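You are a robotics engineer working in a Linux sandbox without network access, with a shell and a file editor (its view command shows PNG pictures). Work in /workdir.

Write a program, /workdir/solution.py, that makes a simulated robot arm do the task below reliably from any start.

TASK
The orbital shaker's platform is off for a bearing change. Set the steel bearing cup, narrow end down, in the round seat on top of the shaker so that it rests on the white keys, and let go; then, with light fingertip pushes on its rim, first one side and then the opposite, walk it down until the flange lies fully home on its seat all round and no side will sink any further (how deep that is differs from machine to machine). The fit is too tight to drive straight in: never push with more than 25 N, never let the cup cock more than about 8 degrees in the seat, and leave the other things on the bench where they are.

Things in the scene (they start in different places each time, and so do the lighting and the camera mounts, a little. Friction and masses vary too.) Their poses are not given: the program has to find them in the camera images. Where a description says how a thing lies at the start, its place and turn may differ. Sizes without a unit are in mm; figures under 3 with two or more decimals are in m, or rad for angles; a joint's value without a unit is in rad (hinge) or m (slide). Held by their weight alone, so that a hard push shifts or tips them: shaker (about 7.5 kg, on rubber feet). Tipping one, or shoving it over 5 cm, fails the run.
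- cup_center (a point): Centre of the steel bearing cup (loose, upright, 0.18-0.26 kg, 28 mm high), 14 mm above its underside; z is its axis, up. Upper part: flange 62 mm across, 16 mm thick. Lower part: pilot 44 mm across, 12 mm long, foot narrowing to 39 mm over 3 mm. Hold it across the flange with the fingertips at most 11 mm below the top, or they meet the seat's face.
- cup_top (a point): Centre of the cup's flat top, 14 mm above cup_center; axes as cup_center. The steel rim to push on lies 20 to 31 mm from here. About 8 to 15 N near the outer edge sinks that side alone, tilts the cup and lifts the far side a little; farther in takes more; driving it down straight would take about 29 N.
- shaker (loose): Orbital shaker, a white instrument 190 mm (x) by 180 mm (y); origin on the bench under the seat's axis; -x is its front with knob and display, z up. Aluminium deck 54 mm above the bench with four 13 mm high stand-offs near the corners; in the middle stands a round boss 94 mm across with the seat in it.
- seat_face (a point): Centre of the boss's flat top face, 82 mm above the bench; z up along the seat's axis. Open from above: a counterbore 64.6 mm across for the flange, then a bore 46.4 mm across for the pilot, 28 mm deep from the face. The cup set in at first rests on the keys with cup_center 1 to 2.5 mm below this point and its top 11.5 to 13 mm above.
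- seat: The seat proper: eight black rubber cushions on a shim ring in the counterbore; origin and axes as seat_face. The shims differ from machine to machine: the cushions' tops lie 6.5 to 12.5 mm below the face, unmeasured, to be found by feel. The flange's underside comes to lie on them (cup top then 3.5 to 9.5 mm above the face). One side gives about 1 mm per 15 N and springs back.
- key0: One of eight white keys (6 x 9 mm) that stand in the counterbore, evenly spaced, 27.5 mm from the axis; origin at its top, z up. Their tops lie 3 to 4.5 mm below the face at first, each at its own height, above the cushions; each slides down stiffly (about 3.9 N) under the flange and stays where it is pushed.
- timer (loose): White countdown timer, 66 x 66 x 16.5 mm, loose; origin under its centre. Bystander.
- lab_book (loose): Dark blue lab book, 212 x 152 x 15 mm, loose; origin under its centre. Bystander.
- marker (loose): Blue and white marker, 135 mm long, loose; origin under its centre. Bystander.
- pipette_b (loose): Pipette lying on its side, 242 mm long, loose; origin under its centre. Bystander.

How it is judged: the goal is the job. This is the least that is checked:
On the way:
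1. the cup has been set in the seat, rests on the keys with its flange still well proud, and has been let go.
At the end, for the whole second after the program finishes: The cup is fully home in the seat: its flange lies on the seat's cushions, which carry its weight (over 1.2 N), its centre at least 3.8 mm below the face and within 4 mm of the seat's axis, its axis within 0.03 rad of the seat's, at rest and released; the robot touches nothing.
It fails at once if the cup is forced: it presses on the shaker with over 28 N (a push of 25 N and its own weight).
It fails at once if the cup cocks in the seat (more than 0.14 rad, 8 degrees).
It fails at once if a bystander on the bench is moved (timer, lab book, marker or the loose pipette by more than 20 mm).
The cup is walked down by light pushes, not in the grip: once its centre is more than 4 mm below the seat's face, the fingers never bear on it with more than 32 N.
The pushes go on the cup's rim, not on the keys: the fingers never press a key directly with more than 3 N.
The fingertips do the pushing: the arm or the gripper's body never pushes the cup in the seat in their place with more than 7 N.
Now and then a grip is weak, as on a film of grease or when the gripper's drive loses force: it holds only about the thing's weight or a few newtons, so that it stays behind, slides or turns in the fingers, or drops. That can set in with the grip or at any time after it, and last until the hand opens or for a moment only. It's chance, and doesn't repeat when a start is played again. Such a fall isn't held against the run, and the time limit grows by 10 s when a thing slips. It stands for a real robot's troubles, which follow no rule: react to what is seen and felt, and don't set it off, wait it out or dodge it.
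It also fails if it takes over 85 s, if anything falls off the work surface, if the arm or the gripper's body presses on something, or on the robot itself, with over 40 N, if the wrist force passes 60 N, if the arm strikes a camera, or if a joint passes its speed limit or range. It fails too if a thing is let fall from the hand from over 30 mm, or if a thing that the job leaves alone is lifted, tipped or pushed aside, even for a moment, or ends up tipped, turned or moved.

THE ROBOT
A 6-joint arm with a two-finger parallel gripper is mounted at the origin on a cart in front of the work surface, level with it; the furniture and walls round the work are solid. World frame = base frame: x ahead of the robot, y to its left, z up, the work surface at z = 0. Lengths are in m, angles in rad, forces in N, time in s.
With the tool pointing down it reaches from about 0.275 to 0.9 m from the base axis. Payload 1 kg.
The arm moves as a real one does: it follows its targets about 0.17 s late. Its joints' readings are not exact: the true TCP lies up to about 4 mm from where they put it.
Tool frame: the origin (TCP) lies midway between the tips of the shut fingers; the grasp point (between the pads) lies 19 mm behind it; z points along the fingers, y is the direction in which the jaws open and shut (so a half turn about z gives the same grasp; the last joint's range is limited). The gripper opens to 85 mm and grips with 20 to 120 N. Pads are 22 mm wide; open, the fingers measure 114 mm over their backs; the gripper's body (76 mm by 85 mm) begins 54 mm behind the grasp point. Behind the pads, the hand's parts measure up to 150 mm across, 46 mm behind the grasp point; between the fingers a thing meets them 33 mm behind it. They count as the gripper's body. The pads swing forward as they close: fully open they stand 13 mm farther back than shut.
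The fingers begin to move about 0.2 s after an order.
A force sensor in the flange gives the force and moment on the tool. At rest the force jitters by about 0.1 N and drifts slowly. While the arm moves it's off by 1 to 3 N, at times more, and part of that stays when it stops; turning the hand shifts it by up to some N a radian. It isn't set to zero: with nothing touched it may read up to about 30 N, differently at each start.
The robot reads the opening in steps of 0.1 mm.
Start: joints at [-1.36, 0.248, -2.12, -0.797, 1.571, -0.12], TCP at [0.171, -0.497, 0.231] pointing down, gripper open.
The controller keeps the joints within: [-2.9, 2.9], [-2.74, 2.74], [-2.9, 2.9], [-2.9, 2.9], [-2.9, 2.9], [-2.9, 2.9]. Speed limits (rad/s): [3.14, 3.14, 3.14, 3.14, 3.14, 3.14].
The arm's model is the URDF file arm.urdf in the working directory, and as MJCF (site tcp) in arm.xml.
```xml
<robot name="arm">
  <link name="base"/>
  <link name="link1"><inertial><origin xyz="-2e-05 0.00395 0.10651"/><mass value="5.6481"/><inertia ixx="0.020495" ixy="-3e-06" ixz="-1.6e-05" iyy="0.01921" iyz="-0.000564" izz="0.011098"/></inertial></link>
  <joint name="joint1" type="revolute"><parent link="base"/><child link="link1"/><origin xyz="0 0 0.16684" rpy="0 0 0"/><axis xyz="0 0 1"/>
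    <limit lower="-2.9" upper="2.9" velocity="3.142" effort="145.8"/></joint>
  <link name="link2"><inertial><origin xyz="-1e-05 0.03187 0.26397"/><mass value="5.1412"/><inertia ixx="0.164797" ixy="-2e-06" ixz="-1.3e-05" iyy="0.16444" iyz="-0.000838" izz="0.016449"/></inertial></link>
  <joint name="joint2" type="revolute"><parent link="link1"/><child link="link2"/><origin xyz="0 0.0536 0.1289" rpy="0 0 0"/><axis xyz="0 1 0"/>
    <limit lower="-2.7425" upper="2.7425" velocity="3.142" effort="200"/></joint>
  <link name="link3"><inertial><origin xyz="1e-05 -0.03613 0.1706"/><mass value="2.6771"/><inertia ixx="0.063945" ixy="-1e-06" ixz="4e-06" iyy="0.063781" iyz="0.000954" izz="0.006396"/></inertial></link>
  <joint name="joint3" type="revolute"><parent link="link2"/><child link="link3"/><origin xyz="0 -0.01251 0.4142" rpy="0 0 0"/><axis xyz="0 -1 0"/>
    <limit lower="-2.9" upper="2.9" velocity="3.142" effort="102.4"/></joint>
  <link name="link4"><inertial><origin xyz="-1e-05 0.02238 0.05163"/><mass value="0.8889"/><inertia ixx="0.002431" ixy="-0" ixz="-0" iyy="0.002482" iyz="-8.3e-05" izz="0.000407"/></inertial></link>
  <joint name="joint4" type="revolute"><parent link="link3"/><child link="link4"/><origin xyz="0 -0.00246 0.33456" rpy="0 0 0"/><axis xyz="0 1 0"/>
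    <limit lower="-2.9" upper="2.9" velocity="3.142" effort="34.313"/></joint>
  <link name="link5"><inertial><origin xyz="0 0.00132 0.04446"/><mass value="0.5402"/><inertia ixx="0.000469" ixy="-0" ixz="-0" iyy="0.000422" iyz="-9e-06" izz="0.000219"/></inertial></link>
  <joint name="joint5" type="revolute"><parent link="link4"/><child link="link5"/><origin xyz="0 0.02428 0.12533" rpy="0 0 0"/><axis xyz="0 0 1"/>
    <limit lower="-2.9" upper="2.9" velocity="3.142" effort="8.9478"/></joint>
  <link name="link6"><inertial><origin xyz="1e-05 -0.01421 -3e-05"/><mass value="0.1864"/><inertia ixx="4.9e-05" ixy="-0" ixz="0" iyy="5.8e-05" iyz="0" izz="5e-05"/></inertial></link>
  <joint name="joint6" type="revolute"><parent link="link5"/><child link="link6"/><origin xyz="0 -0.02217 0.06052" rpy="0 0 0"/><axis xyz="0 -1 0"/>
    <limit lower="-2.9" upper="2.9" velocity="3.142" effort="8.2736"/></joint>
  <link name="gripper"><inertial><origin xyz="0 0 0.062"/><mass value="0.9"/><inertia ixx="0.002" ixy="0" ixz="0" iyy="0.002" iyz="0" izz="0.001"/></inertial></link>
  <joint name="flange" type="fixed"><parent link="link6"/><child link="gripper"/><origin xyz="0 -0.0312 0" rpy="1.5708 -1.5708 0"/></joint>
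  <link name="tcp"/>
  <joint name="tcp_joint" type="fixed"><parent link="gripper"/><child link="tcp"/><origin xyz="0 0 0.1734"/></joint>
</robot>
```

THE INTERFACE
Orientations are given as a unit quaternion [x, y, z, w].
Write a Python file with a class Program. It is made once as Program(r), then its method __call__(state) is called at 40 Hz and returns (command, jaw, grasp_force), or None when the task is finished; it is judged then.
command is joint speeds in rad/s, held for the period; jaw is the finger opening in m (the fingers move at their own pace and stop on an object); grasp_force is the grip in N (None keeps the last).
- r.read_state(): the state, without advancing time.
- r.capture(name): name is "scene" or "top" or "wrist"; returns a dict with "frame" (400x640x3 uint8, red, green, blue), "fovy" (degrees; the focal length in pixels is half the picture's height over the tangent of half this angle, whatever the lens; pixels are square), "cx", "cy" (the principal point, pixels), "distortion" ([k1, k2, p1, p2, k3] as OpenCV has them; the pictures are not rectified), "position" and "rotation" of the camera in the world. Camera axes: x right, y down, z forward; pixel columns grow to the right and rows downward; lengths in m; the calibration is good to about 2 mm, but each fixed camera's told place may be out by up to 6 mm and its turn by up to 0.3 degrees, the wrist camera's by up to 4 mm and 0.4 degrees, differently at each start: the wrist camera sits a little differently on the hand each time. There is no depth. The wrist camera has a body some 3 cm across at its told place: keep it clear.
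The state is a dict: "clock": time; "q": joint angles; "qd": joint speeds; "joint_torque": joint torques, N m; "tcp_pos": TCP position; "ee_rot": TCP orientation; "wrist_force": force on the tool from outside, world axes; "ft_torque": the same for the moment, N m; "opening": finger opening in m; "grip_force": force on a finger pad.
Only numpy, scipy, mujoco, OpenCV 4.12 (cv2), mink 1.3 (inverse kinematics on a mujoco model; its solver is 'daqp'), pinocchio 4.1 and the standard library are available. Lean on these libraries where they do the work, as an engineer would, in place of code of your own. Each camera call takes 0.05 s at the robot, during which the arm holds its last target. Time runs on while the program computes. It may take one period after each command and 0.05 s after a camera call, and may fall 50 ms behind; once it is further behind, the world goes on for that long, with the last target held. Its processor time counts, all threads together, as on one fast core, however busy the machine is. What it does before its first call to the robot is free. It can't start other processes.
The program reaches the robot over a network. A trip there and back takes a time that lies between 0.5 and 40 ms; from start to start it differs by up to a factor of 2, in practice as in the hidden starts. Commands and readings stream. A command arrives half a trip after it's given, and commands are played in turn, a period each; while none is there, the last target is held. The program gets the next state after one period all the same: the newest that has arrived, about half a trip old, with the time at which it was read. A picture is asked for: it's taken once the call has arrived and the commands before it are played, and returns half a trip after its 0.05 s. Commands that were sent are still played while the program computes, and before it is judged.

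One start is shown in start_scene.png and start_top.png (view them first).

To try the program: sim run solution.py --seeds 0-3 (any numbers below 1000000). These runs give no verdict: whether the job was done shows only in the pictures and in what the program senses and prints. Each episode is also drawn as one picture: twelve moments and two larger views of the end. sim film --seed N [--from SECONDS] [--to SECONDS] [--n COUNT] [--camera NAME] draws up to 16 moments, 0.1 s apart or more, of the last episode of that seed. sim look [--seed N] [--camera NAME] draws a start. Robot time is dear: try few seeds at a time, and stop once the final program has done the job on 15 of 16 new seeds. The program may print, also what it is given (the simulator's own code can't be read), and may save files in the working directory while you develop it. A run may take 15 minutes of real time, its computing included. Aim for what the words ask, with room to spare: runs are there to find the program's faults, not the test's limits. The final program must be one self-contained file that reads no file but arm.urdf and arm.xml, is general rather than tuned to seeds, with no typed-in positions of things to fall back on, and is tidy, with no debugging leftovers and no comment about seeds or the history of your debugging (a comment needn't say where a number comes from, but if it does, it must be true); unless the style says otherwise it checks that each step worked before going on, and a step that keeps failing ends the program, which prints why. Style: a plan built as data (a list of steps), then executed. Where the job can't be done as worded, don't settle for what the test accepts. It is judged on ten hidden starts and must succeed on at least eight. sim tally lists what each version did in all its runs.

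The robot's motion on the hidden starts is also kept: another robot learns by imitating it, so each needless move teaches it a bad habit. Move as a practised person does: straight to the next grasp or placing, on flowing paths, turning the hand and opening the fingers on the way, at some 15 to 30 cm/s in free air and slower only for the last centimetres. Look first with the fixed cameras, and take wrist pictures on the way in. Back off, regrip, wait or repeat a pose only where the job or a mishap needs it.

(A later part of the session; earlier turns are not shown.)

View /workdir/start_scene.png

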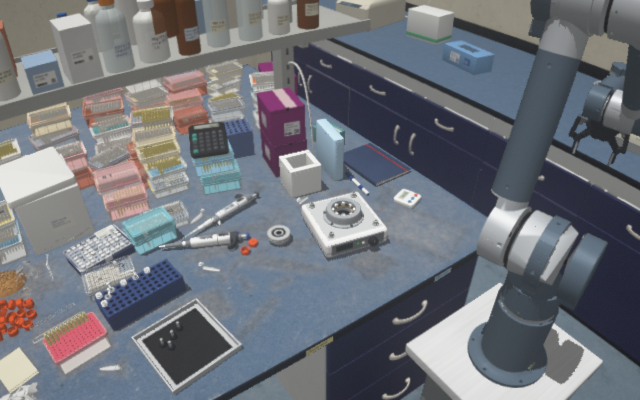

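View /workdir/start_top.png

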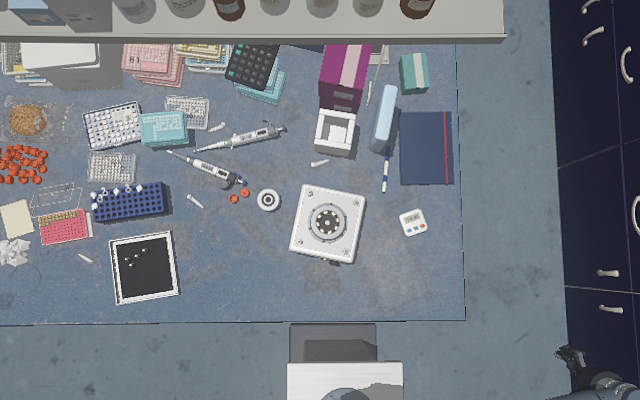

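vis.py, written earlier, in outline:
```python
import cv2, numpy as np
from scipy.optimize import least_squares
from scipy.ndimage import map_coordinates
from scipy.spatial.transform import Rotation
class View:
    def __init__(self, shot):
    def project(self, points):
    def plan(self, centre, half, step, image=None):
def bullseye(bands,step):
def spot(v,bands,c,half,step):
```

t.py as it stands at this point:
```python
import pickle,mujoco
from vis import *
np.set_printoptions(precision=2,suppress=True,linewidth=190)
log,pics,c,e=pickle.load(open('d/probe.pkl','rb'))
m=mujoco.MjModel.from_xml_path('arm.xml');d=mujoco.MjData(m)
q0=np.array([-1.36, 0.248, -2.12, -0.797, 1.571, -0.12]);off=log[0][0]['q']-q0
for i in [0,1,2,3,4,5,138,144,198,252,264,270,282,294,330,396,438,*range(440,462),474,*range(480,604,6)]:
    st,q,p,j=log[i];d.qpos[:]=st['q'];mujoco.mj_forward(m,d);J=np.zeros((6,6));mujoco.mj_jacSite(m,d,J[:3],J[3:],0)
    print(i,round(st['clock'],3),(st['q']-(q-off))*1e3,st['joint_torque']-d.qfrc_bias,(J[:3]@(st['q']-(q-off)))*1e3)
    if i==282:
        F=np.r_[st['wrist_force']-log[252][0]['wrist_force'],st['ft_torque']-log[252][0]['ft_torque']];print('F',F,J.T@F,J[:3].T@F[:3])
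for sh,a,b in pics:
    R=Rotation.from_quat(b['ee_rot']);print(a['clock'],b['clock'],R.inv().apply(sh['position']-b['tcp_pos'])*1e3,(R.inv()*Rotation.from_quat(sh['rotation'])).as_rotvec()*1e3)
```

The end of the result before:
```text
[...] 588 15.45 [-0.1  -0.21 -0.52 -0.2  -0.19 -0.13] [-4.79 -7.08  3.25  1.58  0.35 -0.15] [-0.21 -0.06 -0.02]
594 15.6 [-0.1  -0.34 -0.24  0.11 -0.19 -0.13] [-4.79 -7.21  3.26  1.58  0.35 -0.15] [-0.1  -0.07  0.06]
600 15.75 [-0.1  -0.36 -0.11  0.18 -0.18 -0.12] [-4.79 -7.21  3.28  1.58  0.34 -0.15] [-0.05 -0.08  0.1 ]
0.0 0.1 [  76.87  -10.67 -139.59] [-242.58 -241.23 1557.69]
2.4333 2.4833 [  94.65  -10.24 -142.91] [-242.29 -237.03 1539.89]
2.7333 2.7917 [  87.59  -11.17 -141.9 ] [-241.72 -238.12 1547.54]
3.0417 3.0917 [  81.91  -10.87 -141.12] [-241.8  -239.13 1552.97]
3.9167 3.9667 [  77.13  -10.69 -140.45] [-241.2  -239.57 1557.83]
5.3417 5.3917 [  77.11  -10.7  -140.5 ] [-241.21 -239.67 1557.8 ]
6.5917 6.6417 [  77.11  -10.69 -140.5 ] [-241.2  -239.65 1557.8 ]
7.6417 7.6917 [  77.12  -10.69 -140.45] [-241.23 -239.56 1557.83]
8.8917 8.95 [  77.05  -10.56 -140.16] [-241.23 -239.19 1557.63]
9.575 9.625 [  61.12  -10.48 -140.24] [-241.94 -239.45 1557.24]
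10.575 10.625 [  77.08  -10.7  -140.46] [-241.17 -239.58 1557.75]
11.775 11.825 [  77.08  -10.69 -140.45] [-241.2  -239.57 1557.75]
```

```bash
cd /workdir; cat > t.py <<'E'
import pickle
from vis import *
np.set_printoptions(precision=2,suppress=True,linewidth=190)
log,pics,c,e=pickle.load(open('d/probe.pkl','rb'))
f=lambda i,x,y:cv2.resize(pics[i][0]['frame'][y-95:y+95,x-95:x+95,::-1],None,fx=4,fy=4,interpolation=cv2.INTER_CUBIC)
cv2.imwrite('m.png',np.vstack([np.hstack([f(6,320,250),f(7,305,230)]),np.hstack([f(10,325,96),f(11,325,200)])]))
E
python t.py
```

View /workdir/m.png

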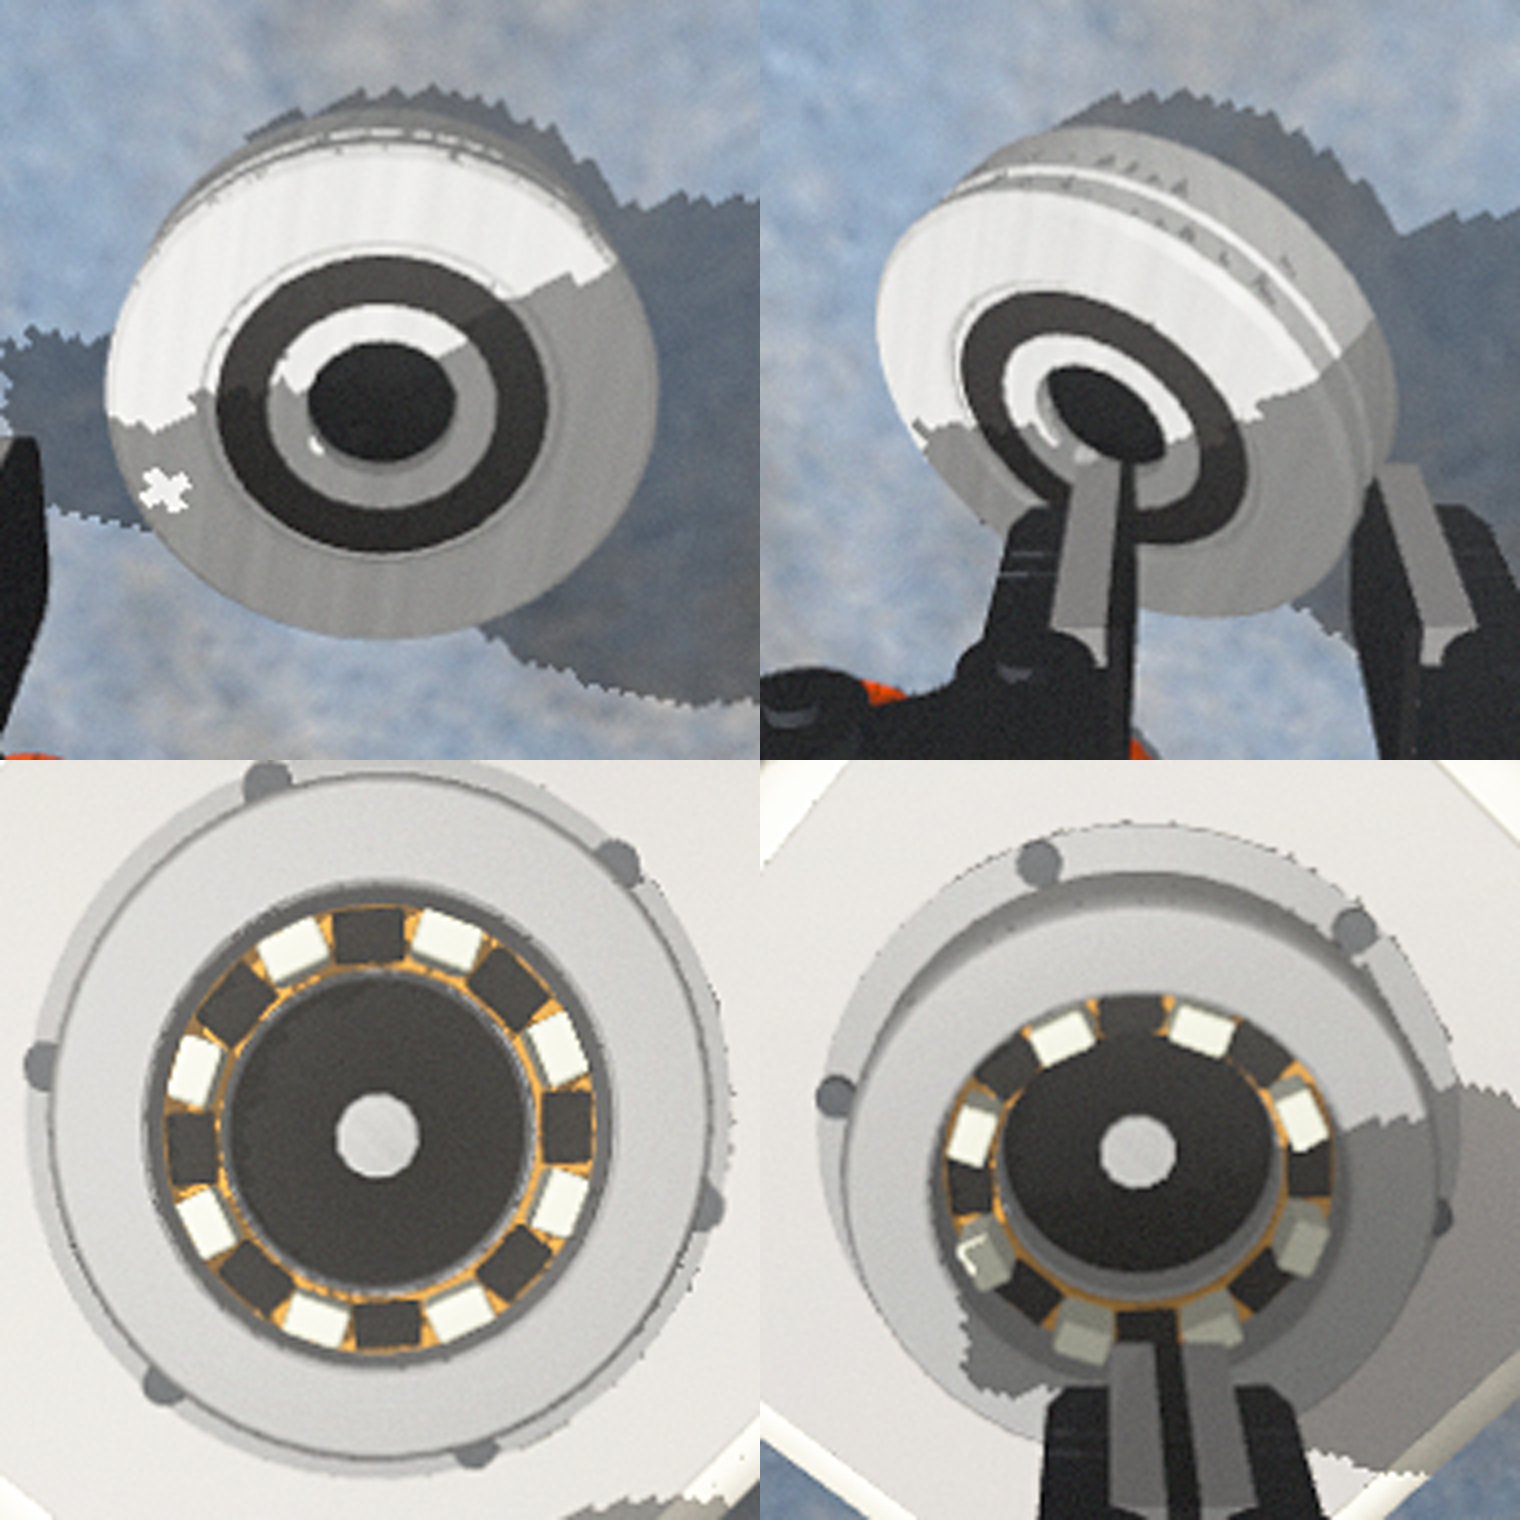

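```bash
cd /workdir; cat > t.py <<'E'
import pickle
from vis import *
np.set_printoptions(precision=2,suppress=True,linewidth=190)
log,pics,c,e=pickle.load(open('d/probe.pkl','rb'))
st=pics[6][2];Rt=Rotation.from_quat(st['ee_rot']).as_matrix();v=View(pics[6][0])
dcam=v.rot.T@Rt@(np.array([1.8,3.11,-1.19])*MM)
a=np.arange(72)*np.pi/36;U=np.c_[np.cos(a),np.sin(a),0*a]
def fit(v,c,r,pol,mode,sel=slice(None)):
    x=np.r_[c/MM,r]
    f=lambda x,dr=0:v.project((x[:3]+(x[3]+dr)*U[sel])*MM)
    free=[0,1,3] if mode=='r' else [0,1,2]
    for reach in(4,3,2):
        uv=f(x);n=(f(x,.1)-uv)*pol;n/=np.linalg.norm(n,axis=1)[:,None]
        off,s=edge_hits(v,uv,n,reach);hit=uv+off[:,None]*n
        def res(y):
            z=x.copy();z[free]=y;return ((f(z)-hit)*n).sum(1)
        R=least_squares(res,x[free],loss='cauchy',f_scale=.5);x[free]=R.x
    return x,np.median(abs(R.fun)).round(2),np.median(s).round()
for i in range(1,7):
    v=View(pics[i][0]);v.pos+=v.rot@dcam
    p,sc,_=spot(v,CUP,c,.06,.001)
    print(i,p*1e3,sc,[fit(v,p,r,pol,'r') for r,pol in((18.5,1),(12.7,-1),(30.7,-1))])
for i in (1,10,11):
    v=View(pics[i][0]);v.pos+=v.rot@dcam;e[2]=.082
    p,sc,_=spot(v,SEAT,e,.07,.001)
    print(i,p*1e3,sc,[fit(v,p-[0,0,z],r,pol,m) for r,pol,z,m in((32.3,1,0,'r'),(32.3,1,0,'z'),(6.5,-1,.028,'r'),(6.5,-1,.024,'r'),(46.5,-1,0,'r'))])
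E
python t.py
```

```text
1 [584. 211.  28.] 0.92979145 [(array([584.05, 210.83,  28.  ,  18.49]), np.float64(0.09), np.float32(112.0)), (array([583.92, 210.9 ,  28.  ,  12.78]), np.float64(0.07), np.float32(114.0)), (array([584.13, 210.76,  28.  ,  30.74]), np.float64(0.19), np.float32(59.0))]
2 [584. 211.  28.] 0.8066103 [(array([584.16, 210.76,  28.  ,  18.43]), np.float64(0.07), np.float32(106.0)), (array([584.22, 210.74,  28.  ,  12.88]), np.float64(0.05), np.float32(116.0)), (array([584.35, 210.59,  28.  ,  30.65]), np.float64(0.08), np.float32(50.0))]
3 [584. 211.  28.] 0.7163735 [(array([584.32, 210.72,  28.  ,  18.54]), np.float64(0.06), np.float32(67.0)), (array([584.28, 210.64,  28.  ,  12.85]), np.float64(0.07), np.float32(65.0)), (array([584.29, 210.46,  28.  ,  30.83]), np.float64(0.16), np.float32(46.0))]
4 [584. 210.  28.] 0.7699159 [(array([584.31, 210.66,  28.  ,  18.49]), np.float64(0.07), np.float32(109.0)), (array([584.22, 210.51,  28.  ,  12.84]), np.float64(0.11), np.float32(113.0)), (array([584.16, 210.33,  28.  ,  30.76]), np.float64(0.25), np.float32(44.0))]
5 [584. 210.  28.] 0.7144658 [(array([584.17, 210.78,  28.  ,  18.59]), np.float64(0.07), np.float32(104.0)), (array([584.17, 210.71,  28.  ,  12.87]), np.float64(0.08), np.float32(111.0)), (array([584.  , 210.5 ,  28.  ,  30.87]), np.float64(0.28), np.float32(31.0))]
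6 [584. 211.  28.] 0.7075642 [(array([584.17, 210.92,  28.  ,  18.68]), np.float64(0.1), np.float32(90.0)), (array([584.12, 210.81,  28.  ,  12.85]), np.float64(0.09), np.float32(75.0)), (array([584.01, 210.66,  28.  ,  30.94]), np.float64(0.24), np.float32(33.0))]
1 [457.  -4.  82.] 0.57291913 [(array([456.57,  -5.09,  82.  ,  32.64]), np.float64(0.44), np.float32(48.0)), (array([456.96,  -4.82,  84.33,  32.3 ]), np.float64(0.43), np.float32(48.0)), (array([455.84,  -5.48,  54.  ,   6.41]), np.float64(0.06), np.float32(121.0)), (array([456.4 ,  -5.03,  58.  ,   6.3 ]), np.float64(0.06), np.float32(121.0)), (array([456.33,  -5.12,  82.  ,  45.3 ]), np.float64(0.29), np.float32(47.0))]
10 [457.  -6.  82.] 0.79539376 [(array([456.43,  -5.17,  82.  ,  32.68]), np.float64(0.22), np.float32(56.0)), (array([456.44,  -5.2 ,  84.22,  32.3 ]), np.float64(0.22), np.float32(56.0)), (array([456.34,  -4.86,  54.  ,   6.42]), np.float64(0.07), np.float32(110.0)), (array([456.36,  -4.9 ,  58.  ,   6.3 ]), np.float64(0.07), np.float32(110.0)), (array([456.35,  -4.91,  82.  ,  45.25]), np.float64(0.07), np.float32(48.0))]
11 [456.  -8.  82.] 0.5304289 [(array([456.23,  -4.86,  82.  ,  32.55]), np.float64(0.26), np.float32(40.0)), (array([455.96,  -5.35,  83.48,  32.3 ]), np.float64(0.26), np.float32(40.0)), (array([456.92,  -3.48,  54.  ,   6.56]), np.float64(0.09), np.float32(107.0)), (array([456.3 ,  -4.65,  58.  ,   6.44]), np.float64(0.08), np.float32(108.0)), (array([456.05,  -4.95,  82.  ,  44.99]), np.float64(0.28), np.float32(26.0))]
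```

```bash
cd /workdir; cat > solution.py <<'E'
"""Set the bearing cup in the shaker's seat and walk it home with fingertip pushes."""
from collections import namedtuple

import cv2
import mujoco
import numpy as np
from scipy.interpolate import BSpline
from scipy.ndimage import map_coordinates, uniform_filter1d
from scipy.optimize import least_squares
from scipy.spatial.transform import Rotation

cv2.setNumThreads(1)

MM = 1e-3
DT = 0.025
UP = np.array([0.0, 0.0, 1.0])

# The robot
START_JOINTS = np.array([-1.36, 0.248, -2.12, -0.797, 1.571, -0.12])
JOINT_LIMIT = np.array([2.9, 2.74, 2.9, 2.9, 2.9, 2.9]) - 0.03
JOINT_SPEED = 2.6
SERVO_LEAD = 0.11           # targets run this far ahead, to make up for most of the arm's lag
TRAVEL_SPEED = 0.28
ACCELERATION = 0.8
TURN_SPEED = 1.5
TIP_HALF_SIZE = np.array([11.0, 7.0]) * MM      # shut fingertips, along tool x and y

# The parts
CUP_HEIGHT = 28 * MM
CUP_RADIUS = 31 * MM
FACE_HEIGHT = 82 * MM
FIRST_REST = 12.3 * MM      # cup top above the face when it lies on the untouched keys

# Looks of the parts from above. Bands: (outer radius in mm, brightness).
# Rings: (radius, depth below the top, +1 if it is lighter outside, else -1).
CUP_BANDS = ((8, 0), (12.8, 1), (18.5, 0), (31, 1), (33, 0.5))
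SEAT_BANDS = ((7, 0.9), (23, 0), (32.5, 0.5), (44, 0.9))
CUP_RINGS = ((18.5 * MM, 0, 1), (12.8 * MM, 0, -1))
SEAT_RINGS = ((32.6 * MM, 0, 1), (6.4 * MM, 24 * MM, -1))

# Carrying
OPEN_JAW = 77 * MM
GRIP_FORCE = 60.0
GRIP_DEPTH = 8.5 * MM       # fingertips below the cup's top
CARRY_HEIGHT = FACE_HEIGHT + 22 * MM            # of the cup's underside

# Walking
RIM_RADIUS = 21 * MM        # where the fingertips' inner edge bears
PUSH_SPEED = 12 * MM
PUSH_LIMIT = 19.0
STRIDE = 1.3 * MM

Step = namedtuple("Step", "name action resume_at")
Fit = namedtuple("Fit", "centre axis")


class StepFailed(Exception):
    """A step's check did not pass; the message says why."""


def unit(v):
    return v / np.linalg.norm(v, axis=-1, keepdims=True)


def wrap(angle):
    return (angle + np.pi) % (2 * np.pi) - np.pi


def heading(yaw):
    return np.array([np.cos(yaw), np.sin(yaw), 0.0])


def at_height(point, z):
    return np.array([point[0], point[1], z])


def tip_setback(opening):
    """How far the fingertips stand behind the TCP; the pads swing on a 57.5 mm link."""
    link, offset = 57.5 * MM, 5.5 * MM
    return np.sqrt(link**2 - offset**2) - np.sqrt(link**2 - (opening / 2 - offset) ** 2)


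class View:
    """One picture with its camera model."""

    def __init__(self, shot):
        self.rgb = shot["frame"]
        self.gray = cv2.cvtColor(self.rgb, cv2.COLOR_RGB2GRAY).astype(np.float32)
        self.focal = self.gray.shape[0] / 2 / np.tan(np.radians(shot["fovy"]) / 2)
        self.principal = np.array([shot["cx"], shot["cy"]])
        self.distortion = shot["distortion"]
        self.pos = np.array(shot["position"], float)
        self.rot = Rotation.from_quat(shot["rotation"]).as_matrix()

    def project(self, points):
        local = (points - self.pos) @ self.rot
        x, y = local[..., 0] / local[..., 2], local[..., 1] / local[..., 2]
        k1, k2, p1, p2, k3 = self.distortion
        r2 = x * x + y * y
        gain = 1 + r2 * (k1 + r2 * (k2 + r2 * k3))
        u = x * gain + 2 * p1 * x * y + p2 * (r2 + 2 * x * x)
        v = y * gain + 2 * p2 * x * y + p1 * (r2 + 2 * y * y)
        return np.stack([u, v], -1) * self.focal + self.principal

    def plan_view(self, image, centre, reach, step):
        """The image resampled on a level grid round centre, and the grid's world points."""
        ticks = np.arange(-round(reach / step), round(reach / step) + 1) * step
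        grid = centre + np.stack(np.broadcast_arrays(ticks[:, None], ticks[None, :], 0.0), -1)
        pixels = self.project(grid).astype(np.float32)
        return cv2.remap(image, pixels, None, cv2.INTER_LINEAR, borderMode=cv2.BORDER_REPLICATE), grid

    def spot(self, bands, centre, reach, step):
        """Best match of a pattern of concentric bands at centre's height: (place, score)."""
        radii, shades = np.array(bands, np.float32).T
        n = int(radii[-1] * MM / step)
        ticks = np.arange(-n, n + 1) * step / MM
        band = np.searchsorted(radii, np.hypot(ticks[:, None], ticks[None, :]))
        template = cv2.GaussianBlur(shades[np.minimum(band, len(radii) - 1)], (0, 0), 0.8)
        image, grid = self.plan_view(self.gray, centre, reach + n * step, step)
        scores = cv2.matchTemplate(image, template, cv2.TM_CCOEFF_NORMED)
        i, j = np.unravel_index(scores.argmax(), scores.shape)
        return grid[i + n, j + n], float(scores[i, j])

    def fit_edges(self, model, guess, spread, reaches):
        """Fit a model's outline to the picture's dark-to-light edges.

        model(x) gives world points on the outline, their tangents, and directions to the light
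        side. spread is the expected error of guess; reaches are the search widths in pixels.
        Returns x and, for each point, whether an edge lies on it.
        """
        x = guess = np.asarray(guess, float)
        for reach in reaches:
            points, tangents, to_light = model(x)
            pixels = self.project(points)
            along = self.project(points + 0.1 * MM * tangents) - pixels
            normals = unit(along[:, ::-1] * [1, -1])
            across = self.project(points + 0.1 * MM * to_light) - pixels
            normals *= np.sign((across * normals).sum(1))[:, None]
            offsets, strength = self.strongest_edges(pixels, normals, reach)
            edges = pixels + offsets[:, None] * normals
            seen = strength > 12

            def misfit(y):
                return ((self.project(model(y)[0]) - edges) * normals).sum(1)

            x = least_squares(lambda y: np.r_[misfit(y) * seen, 0.5 * (y - guess) / spread], x,
                              x_scale=spread, loss="cauchy", f_scale=reach / 4, max_nfev=8).x
        return x, seen & (np.abs(misfit(x)) < 0.9)

    def strongest_edges(self, pixels, normals, reach):
        """Offset in pixels and height of the steepest rise in brightness along each normal."""
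        t = np.arange(-reach - 1, reach + 1.01, 0.5)
        probes = pixels[:, None] + t[None, :, None] * normals[:, None]
        line = map_coordinates(self.gray, [probes[..., 1], probes[..., 0]], order=1, mode="nearest")
        rise = (line[:, 4:] - line[:, :-4] + line[:, 3:-1] - line[:, 1:-3]) / 2
        rows, k = np.arange(len(rise)), np.clip(rise.argmax(1), 1, rise.shape[1] - 2)
        before, peak, after = rise[rows, k - 1], rise[rows, k], rise[rows, k + 1]
        fraction = 0.5 * (before - after) / np.minimum(before - 2 * peak + after, -1e-6)
        return t[2:-2][k] + 0.5 * np.clip(fraction, -1, 1), peak

    def fit_rings(self, rings, centre, height_spread, tilt_spread, share=0.6):
        """Pose of a round part near centre, or None if too little of its rings is seen."""
        angles = np.linspace(0, 2 * np.pi, 60, endpoint=False)
        radius, depth, polarity = np.repeat(np.array(rings), len(angles), 0).T[:, :, None]
        outward = np.tile(np.c_[np.cos(angles), np.sin(angles), 0 * angles], (len(rings), 1))
        local, tangents = radius * outward - depth * UP, np.cross(UP, outward)

        def turn(x):
            return cv2.Rodrigues(np.array([x[3], x[4], 0.0]))[0]

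        def model(x):
            return x[:3] + local @ turn(x).T, tangents, polarity * outward

        spread = np.array([5 * MM, 5 * MM, height_spread, tilt_spread, tilt_spread])
        x, found = self.fit_edges(model, np.r_[centre, 0, 0], spread, (6, 3, 2))
        if found.reshape(len(rings), -1).mean(1).min() < share:
            return None
        return Fit(x[:3], turn(x)[:, 2])


def pad_outline():
    """Edges of the fully open pads in the tool frame: points, tangents, directions to the light."""
    inner, stripe, tip = 42.4, 44.3, -13.0
    edges = (((6, inner, tip), (-6, inner, tip), (0, -1, 0)),
             ((-11, inner, -20), (-11, inner, -42), (0, -1, 0)),
             ((11, stripe, -17), (11, stripe, -46), (0, 1, 0)))
    rows = [np.array([point * MM, unit(np.subtract(end, start)), light]) * [1, side, 1]
            for side in (-1, 1) for start, end, light in edges for point in np.linspace(start, end, 14)]
    return np.array(rows).transpose(1, 0, 2)


def timed_path(controls, min_time=0.0, start_speed=0.0, end_speed=0.0, slow_zone=0.0):
    """One point per period along the B-spline of the control points, with smooth speed."""
    degree = min(3, len(controls) - 1)
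    knots = np.r_[[0] * degree, np.linspace(0, 1, len(controls) - degree + 1), [1] * degree]
    curve = BSpline(knots, np.array(controls), degree)(np.linspace(0, 1, 300))
    arc = np.r_[0, np.cumsum(np.linalg.norm(np.diff(curve, axis=0), axis=1) + 1e-9)]
    s = np.linspace(0, arc[-1], 300)
    points = np.stack([np.interp(s, arc, c) for c in curve.T], 1)
    bend = np.linalg.norm(np.gradient(np.gradient(points, s, axis=0), s, axis=0), axis=1)
    cap = np.minimum(TRAVEL_SPEED, np.sqrt(1.5 * ACCELERATION / (bend + 1e-6)))
    cap[s > s[-1] - slow_zone] = np.minimum(cap[s > s[-1] - slow_zone], 0.05)
    cap[0], cap[-1] = start_speed, end_speed
    speed = np.sqrt((cap**2 + 2 * ACCELERATION * np.abs(s[:, None] - s)).min(1))
    t = np.r_[0, np.cumsum(2 * np.diff(s) / (speed[1:] + speed[:-1]))]
    t *= max(1.0, min_time / t[-1])
    ticks = np.arange(-4, np.ceil(t[-1] / DT) + 5) * DT
    done = np.interp(ticks, t, s) + start_speed * np.minimum(ticks, 0) + end_speed * np.maximum(ticks - t[-1], 0)
    done = uniform_filter1d(done, 5, mode="nearest")[3 if start_speed == 0 else 5:]
    done = done[:np.searchsorted(done, s[-1] - 1e-7) + 1]
    return np.stack([np.interp(done, s, c) for c in points.T], 1)


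class Arm:
    """Turns poses of the downward-pointing hand into joint speed commands."""

    def __init__(self, state):
        self.model = mujoco.MjModel.from_xml_path("arm.xml")
        self.data = mujoco.MjData(self.model)
        self.q = self.target = START_JOINTS.copy()
        self.pos, rot = self.forward(self.q)
        self.yaw = np.arctan2(rot[1, 0], rot[0, 0])

    def forward(self, q):
        self.data.qpos[:] = q
        mujoco.mj_kinematics(self.model, self.data)
        mujoco.mj_comPos(self.model, self.data)
        return self.data.site_xpos[0].copy(), self.data.site_xmat[0].reshape(3, 3).copy()

    def jacobian(self):
        jac = np.zeros((6, 6))
        mujoco.mj_jacSite(self.model, self.data, jac[:3], jac[3:], 0)
        return jac

    def command(self):
        """Joint speeds that bring the controller's target to self.pos and self.yaw."""
        goal = Rotation.from_euler("xz", [np.pi, self.yaw]).as_matrix()
        q = self.q.copy()
        for _ in range(2):
            pos, rot = self.forward(q)
            error = np.r_[self.pos - pos, Rotation.from_matrix(goal @ rot.T).as_rotvec()]
            q += np.linalg.solve(self.jacobian(), error)
        target = np.clip(q + SERVO_LEAD * (q - self.q) / DT, -JOINT_LIMIT, JOINT_LIMIT)
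        speeds = (target - self.target) / DT
        speeds /= max(1.0, np.abs(speeds).max() / JOINT_SPEED)
        self.q, self.target = q, self.target + speeds * DT
        return speeds


class Program:
    def __init__(self, r):
        self.robot = r
        self.arm = Arm(None)
        self.state = r.read_state()
        self.jaw = 85 * MM
        self.forces = []
        self.plan = [
            Step("calibrate", self.calibrate, "calibrate"),
            Step("survey", self.survey, "survey"),
            Step("pick up", self.pick_up, "survey"),
            Step("set in", self.set_in, "survey"),
            Step("let go", self.let_go, "survey"),
            Step("walk down", self.walk_down, "walk down"),
            Step("withdraw", self.withdraw, "withdraw"),
        ]
        self.script = self.execute()

    def __call__(self, state):
        self.state = state
        self.forces.append(np.array(state["wrist_force"]))
        if next(self.script, "finished") == "finished":
            return None
        return self.arm.command(), self.jaw, GRIP_FORCE

    def execute(self):
        for step in self.plan:
            try:
                yield from step.action() or ()
            except StepFailed as why:
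                print(step.name, why)
                return

    # Senses

    @property
    def tcp(self):
        return np.array(self.state["tcp_pos"])

    def force(self, periods=1):
        return np.mean(self.forces[-periods:], axis=0)

    def wrist_view(self):
        """A wrist picture with the corrected camera place, and the TCP at its moment."""
        view = View(self.robot.capture("wrist"))
        view.tcp = view.pos + view.rot @ self.tcp_in_camera
        view.pos = view.pos + view.rot @ self.camera_error
        return view

    def see_cup(self, view, near, reach, tilt_spread=0.002):
        place, _ = view.spot(CUP_BANDS[:3] + ((22, 1),), near, reach, 1 * MM)
        return view.fit_rings(CUP_RINGS, place, 3 * MM, tilt_spread)

    # Motions

    def wait(self, seconds):
        for _ in range(round(seconds / DT)):
            yield

    def glide(self, controls, yaw=None, turn_by=0.8, aim=None, **timing):
        """Follow a smooth path; aim(distance left) may return a better place for its end."""
        arm = self.arm
        start_yaw, turn = arm.yaw, 0.0 if yaw is None else yaw - arm.yaw
        path = timed_path([arm.pos, *controls], 1.5 * abs(turn) / TURN_SPEED / turn_by, **timing)
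        wanted, eased, shift = np.zeros((3, 3))
        for i, point in enumerate(path):
            better = aim(path[-1] - point) if aim else None
            if better is not None:
                wanted = better - path[-1]
            eased = eased + 0.3 * (wanted - eased)
            shift = shift + 0.3 * (eased - shift)
            u = min(1.0, (i + 1) / (turn_by * len(path)))
            arm.pos, arm.yaw = point + shift, start_yaw + turn * u * u * (3 - 2 * u)
            yield

    # Steps

    def calibrate(self):
        view, state = View(self.robot.capture("wrist")), self.state
        hand = Rotation.from_quat(state["ee_rot"]).as_matrix()
        self.tcp_in_camera = view.rot.T @ (self.tcp - view.pos)
        points, tangents, to_light = pad_outline() @ hand.T
        error, found = view.fit_edges(lambda x: (self.tcp + points - x, tangents, to_light),
                                      np.zeros(3), np.full(3, 4 * MM), (12, 5, 2.5))
        print("cal", hand.T @ error / MM, found.mean(), hand.T @ (view.pos - self.tcp) / MM)
        self.camera_error = view.rot.T @ error

    def survey(self):
        view = View(self.robot.capture("top"))
        self.cup, cup_score = view.spot(CUP_BANDS, at_height(view.pos, CUP_HEIGHT), 0.46, 2.5 * MM)
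        self.seat, seat_score = view.spot(SEAT_BANDS, at_height(view.pos, FACE_HEIGHT), 0.4, 2.5 * MM)
        print("survey", self.cup, cup_score, self.seat, seat_score)
        way = self.seat - self.cup
        self.carry_yaw = self.grasp_yaw = np.arctan2(way[1], way[0])

    def pick_up(self):
        sink = (GRIP_DEPTH + tip_setback(2 * CUP_RADIUS)) * UP
        looks = [0.13, 0.06]

        def aim(left):
            if looks and np.linalg.norm(left) < looks[0]:
                looks.pop(0)
                fit = self.see_cup(self.wrist_view(), self.cup, 20 * MM)
                print("cup", fit)
                if fit:
                    self.cup = fit.centre
                    return self.cup - sink

        self.jaw = OPEN_JAW
        over = at_height(self.cup, 0.15)
        back = unit(at_height(self.arm.pos - over, 0))
        yield from self.glide([over + 0.1 * back, over, self.cup + 0.05 * UP, self.cup - sink],
                              self.grasp_yaw, aim=aim, slow_zone=12 * MM)
        self.jaw = 0.0
        for _ in range(50):
            yield
            if self.state["grip_force"] > 0.6 * GRIP_FORCE:
                break
        print("grip", self.state["opening"], self.tcp - (self.cup - sink))

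    def set_in(self):
        lift = CARRY_HEIGHT + self.arm.pos[2] - (self.cup[2] - CUP_HEIGHT)
        self.seat[2] = FACE_HEIGHT + self.cup[2] - CUP_HEIGHT
        held = self.cup - self.arm.pos
        looks = [0.075, 0.035]

        def aim(left):
            nonlocal held
            if looks and np.linalg.norm(left[:2]) < looks[0]:
                looks.pop(0)
                view = self.wrist_view()
                cup = self.see_cup(view, view.tcp + held, 10 * MM, 0.1)
                place, score = view.spot(SEAT_BANDS, self.seat, 20 * MM, 1 * MM)
                seat = view.fit_rings(SEAT_RINGS, place, 0.3 * MM, 0.001, 0.4)
                print("carry", cup and (cup.centre - view.tcp, cup.axis), score, seat)
                if cup and seat:
                    held, self.seat = cup.centre - view.tcp, seat.centre
                    return self.seat + (FIRST_REST + 7 * MM) * UP - held

        end = self.seat + (FIRST_REST + 7 * MM) * UP - held
        start = self.arm.pos
        yield from self.glide([at_height(start, lift - 0.02), at_height(start, lift + 0.01),
                               at_height(end, lift + 0.01), at_height(end, lift), end],
                              self.carry_yaw, 0.5, aim=aim, end_speed=0.02, slow_zone=10 * MM)
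        zero = self.force(4)
        while self.force()[2] - zero[2] < 5 and self.tcp[2] + held[2] > self.seat[2] + 9 * MM:
            self.arm.pos = self.arm.pos - 0.015 * DT * UP
            yield
        print("set", (self.tcp + held - self.seat) / MM, self.force() - zero)
        self.arm.pos = at_height(self.arm.pos, self.tcp[2])
        self.cup = self.tcp + held

    def let_go(self):
        self.jaw = OPEN_JAW
        while self.state["opening"] < 68 * MM:
            yield
        fit = self.see_cup(self.wrist_view(), self.cup, 8 * MM, 0.1)
        print("released", (fit.centre - self.seat) / MM, fit.axis)
        self.cup = fit.centre
        yield from self.glide([at_height(self.arm.pos, self.cup[2] + 12 * MM)])
        self.jaw = 0.0
        while self.state["opening"] > 10 * MM:
            yield

    def push(self, side, top, floor):
        out = heading(self.arm.yaw + side * np.pi / 2)
        spot = at_height(self.seat, top) + out * (RIM_RADIUS + TIP_HALF_SIZE[side % 2])
        yield from self.glide([at_height(self.arm.pos, top + 8 * MM), spot + 10 * MM * UP, spot + 7 * MM * UP, spot + 3 * MM * UP],
                              end_speed=PUSH_SPEED)
        zero, touch = self.force(3), None
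        t0 = len(self.forces)
        while True:
            load = self.force()[2] - zero[2]
            if touch is None and load > 3:
                touch = self.tcp[2]
            if load > PUSH_LIMIT or self.tcp[2] < floor:
                break
            self.arm.pos = self.arm.pos - PUSH_SPEED * DT * UP
            yield
        self.note(side, t0, spot, zero, touch, floor, load)
        return load > PUSH_LIMIT, self.tcp[2]

    def note(self, *a):
        pass

    def walk_down(self):
        level, stopped = self.cup[2], 0
        for pair in range(12):
            reached = []
            for side in (pair % 2, pair % 2 + 2):
                blocked, z = yield from self.push(side, level + 1 * MM, level - STRIDE)
                stopped = stopped + 1 if blocked else 0
                reached.append(z)
            level = max(reached)
            if stopped >= 4:
                break

    def withdraw(self):
        yield from self.glide([self.arm.pos + 0.05 * UP])
        yield from self.wait(0.2)
E
cat > devtail.py <<'E'

import pickle, time, os
np.set_printoptions(precision=4,suppress=True,linewidth=170)
_P=Program
class Rec:
    def __init__(s,r): s.r=r;s.pics=[]
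    def read_state(s): return s.r.read_state()
    def capture(s,n):
        c=s.r.capture(n);s.pics.append((n,s.r.read_state()['clock'],c));return c
class Program(_P):
    def __init__(s,r):
        s.log=[];s.notes=[];super().__init__(Rec(r))
    def note(s,side,t0,spot,zero,touch,floor,load):
        v=s.wrist_view()
        f=v.fit_rings(CUP_RINGS,at_height(s.seat,s.tcp[2]+1*MM),3*MM,.2,.3)
        z=s.seat[2]
        print(f"{s.state['clock']:.1f} side {side} touch {((touch or 0)-z)/MM:.2f} end {(s.tcp[2]-z)/MM:.2f} load {load:.1f} F {(s.force()-zero)[:2].round(1)} off {((s.tcp-spot)[:2]/MM).round(1)}",f and (((f.centre-s.seat)/MM).round(1),f.axis[:2].round(3)))
        s.notes.append((side,t0,len(s.forces),spot,zero,s.seat.copy()))
    def __call__(s,st):
        o=super().__call__(st);s.log.append((st,s.arm.pos.copy(),s.arm.q.copy(),s.arm.target.copy(),s.arm.yaw))
        if o is None: pickle.dump((s.log,s.robot.pics,s.notes,s.camera_error,s.tcp_in_camera),open(f'/workdir/d/run_{time.time_ns()}.pkl','wb'))
        return o
E
cat > t.py <<'E'
import pickle,glob,time
from solution import *
np.set_printoptions(precision=2,suppress=True,linewidth=150)
d=pickle.load(open(sorted(glob.glob('d/cap*'))[0],'rb'))
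s=d['state'];hand=Rotation.from_quat(s['ee_rot']).as_matrix();X=[];F=[]
for i in [7,26,27,28]+list(range(29,61)):
    sh=dict(d['wrist']);sh['frame']=cv2.imread(f'pics/look_{i}.png')[...,::-1].copy();v=View(sh)
    P,T,L=pad_outline()@hand.T;t=time.time()
    e,f=v.fit_edges(lambda x:(s['tcp_pos']+P-x,T,L),np.zeros(3),np.full(3,4*MM),(12,5,2.5));X.append(hand.T@e/MM);F.append(f.mean())
X=np.array(X);print(X.mean(0),X.std(0),np.array(F),time.time()-t,X[:4])
for kw in({},dict(end_speed=.012)):
  p=timed_path([np.array(a)*MM for a in[(0,0,-5),(0,0,8),(54,0,10),(54,0,7),(54,0,3)]],**kw);print(len(p),np.linalg.norm(np.diff(p,axis=0),axis=1)/DT/MM)
E
python t.py
```

```text
[ 0.24  0.71 -0.34] [1.79 1.52 1.7 ] [0.9  0.86 0.88 0.83 0.86 0.87 0.89 0.86 0.93 0.86 0.89 0.9  0.89 0.94 0.93 0.92 0.83 0.82 0.95 0.92 0.86 0.87 0.92 0.82 0.86 0.93 0.89 0.82 0.82
 0.85 0.86 0.85 0.85 0.89 0.82 0.86] 0.016280174255371094 [[ 1.33  3.17 -0.07]
 [ 2.86  0.01 -1.06]
 [-0.46  0.38  0.77]
 [-0.88  0.41 -3.88]]
28 [  8.02  18.01  31.99  49.95  69.82  89.77 109.79 129.85 149.9  169.94 186.51 195.09 195.67 188.24 172.81 152.83 132.83 112.81  93.71  78.39  62.93
  48.38  34.86  23.37  11.9    4.18   0.81]
26 [  8.02  18.01  31.99  49.95  69.82  89.77 109.79 129.85 149.9  169.94 186.51 195.09 195.67 188.24 172.81 152.83 132.83 112.81  93.71  78.54  63.31
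  49.42  37.51  28.42   7.58]
```

```bash
cd /workdir; cat solution.py devtail.py > dev.py; sim run dev.py --seeds 1
```

```text
seed 1: ran (26.35 s)
  peaks (forces smoothed over 0.04 s; joint_speed as a share of its limit): {'wrist_N': 36.4, 'joint_speed': 0.36}
  printed:
    cal [ 1.3967  3.1572 -0.1562] 0.9047619047619048 [  77.1199  -10.6881 -140.4481]
    survey [0.5796 0.2194 0.028 ] 0.8873592019081116 [0.4521 0.0044 0.082 ] 0.8215070366859436
    cup Fit(centre=array([0.5844, 0.2111, 0.0271]), axis=array([-0.,  0.,  1.]))
    cup Fit(centre=array([0.5842, 0.2108, 0.0278]), axis=array([-0.0002, -0.0001,  1.    ]))
    grip 0.059496 [-0.      0.0001  0.0006]
    carry (array([-0.0001, -0.0002,  0.0138]), array([-0.0053,  0.0004,  1.    ])) 0.7002637386322021 Fit(centre=array([ 0.4566, -0.0049,  0.0818]), axis=array([ 0.0001, -0.0128,  0.9999]))
    carry (array([-0.0001, -0.0002,  0.0138]), array([-0.0048, -0.0024,  1.    ])) 0.740607500076294 Fit(centre=array([ 0.4565, -0.0048,  0.0812]), axis=array([ 0.0001, -0.0178,  0.9998]))
    set [ 0.354  -0.1581 13.0734] [-2.6124  0.1283  5.2998]
    released [ 0.3897  0.0881 12.8754] [-0.0074  0.0031  1.    ]
    9.7 side 0 touch 15.00 end 11.28 load 15.6 F [-9.7 -1.9] off [ 0.3 -3.4] None
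    11.2 side 2 touch 14.99 end 11.53 load 14.5 F [-6.2  4.3] off [2.9 2.7] (array([ 2.4,  1.7, 13.4]), array([0.096, 0.111]))
    12.6 side 1 touch 12.07 end 10.17 load 15.5 F [-8.1  1.9] off [ 1.8 -0.8] (array([ 1.4, -0.9,  9.9]), array([ 0.06 , -0.033]))
    13.8 side 3 touch 13.14 end 10.05 load 14.7 F [-11.9   2. ] off [-0.9  1.5] (array([ 0.7, -0.1,  8.4]), array([-0.006,  0.001]))
    15.1 side 0 touch 9.67 end 8.84 load 11.7 F [-5.3 -1. ] off [ 0.8 -1. ] None
    16.4 side 2 touch 9.75 end 8.69 load 9.9 F [-5.4  0.7] off [1.  0.8] (array([1.1, 0.4, 7.5]), array([0.013, 0.028]))
    17.8 side 1 touch 8.72 end 7.53 load 15.8 F [-8.9  1.9] off [ 1.5 -0.7] (array([ 1.1, -0.3,  6.1]), array([ 0.03 , -0.011]))
    19.0 side 3 touch 8.95 end 7.49 load 15.7 F [-11.4   1.1] off [-0.5  1.1] (array([0.8, 0.1, 5.7]), array([-0.006,  0.003]))
    20.4 side 0 touch 7.55 end 6.37 load 20.5 F [-10.8   1. ] off [ 1.  -1.4] None
    21.8 side 2 touch 7.32 end 6.45 load 19.5 F [-11.1   2.5] off [1.4 0.9] (array([1.3, 0.8, 5.9]), array([0.025, 0.045]))
    23.0 side 1 touch 7.24 end 6.59 load 20.6 F [-12.7   2. ] off [ 1.4 -1.1] (array([ 1.1, -0.4,  5.2]), array([ 0.023, -0.017]))
    24.2 side 3 touch 7.03 end 6.52 load 21.2 F [-13.5   1.6] off [-0.1  1. ] (array([0.7, 0.2, 4.9]), array([-0.012,  0.006]))
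seed 1 drawn, picture: /workdir/pics/film_4_1.png
1 run
```

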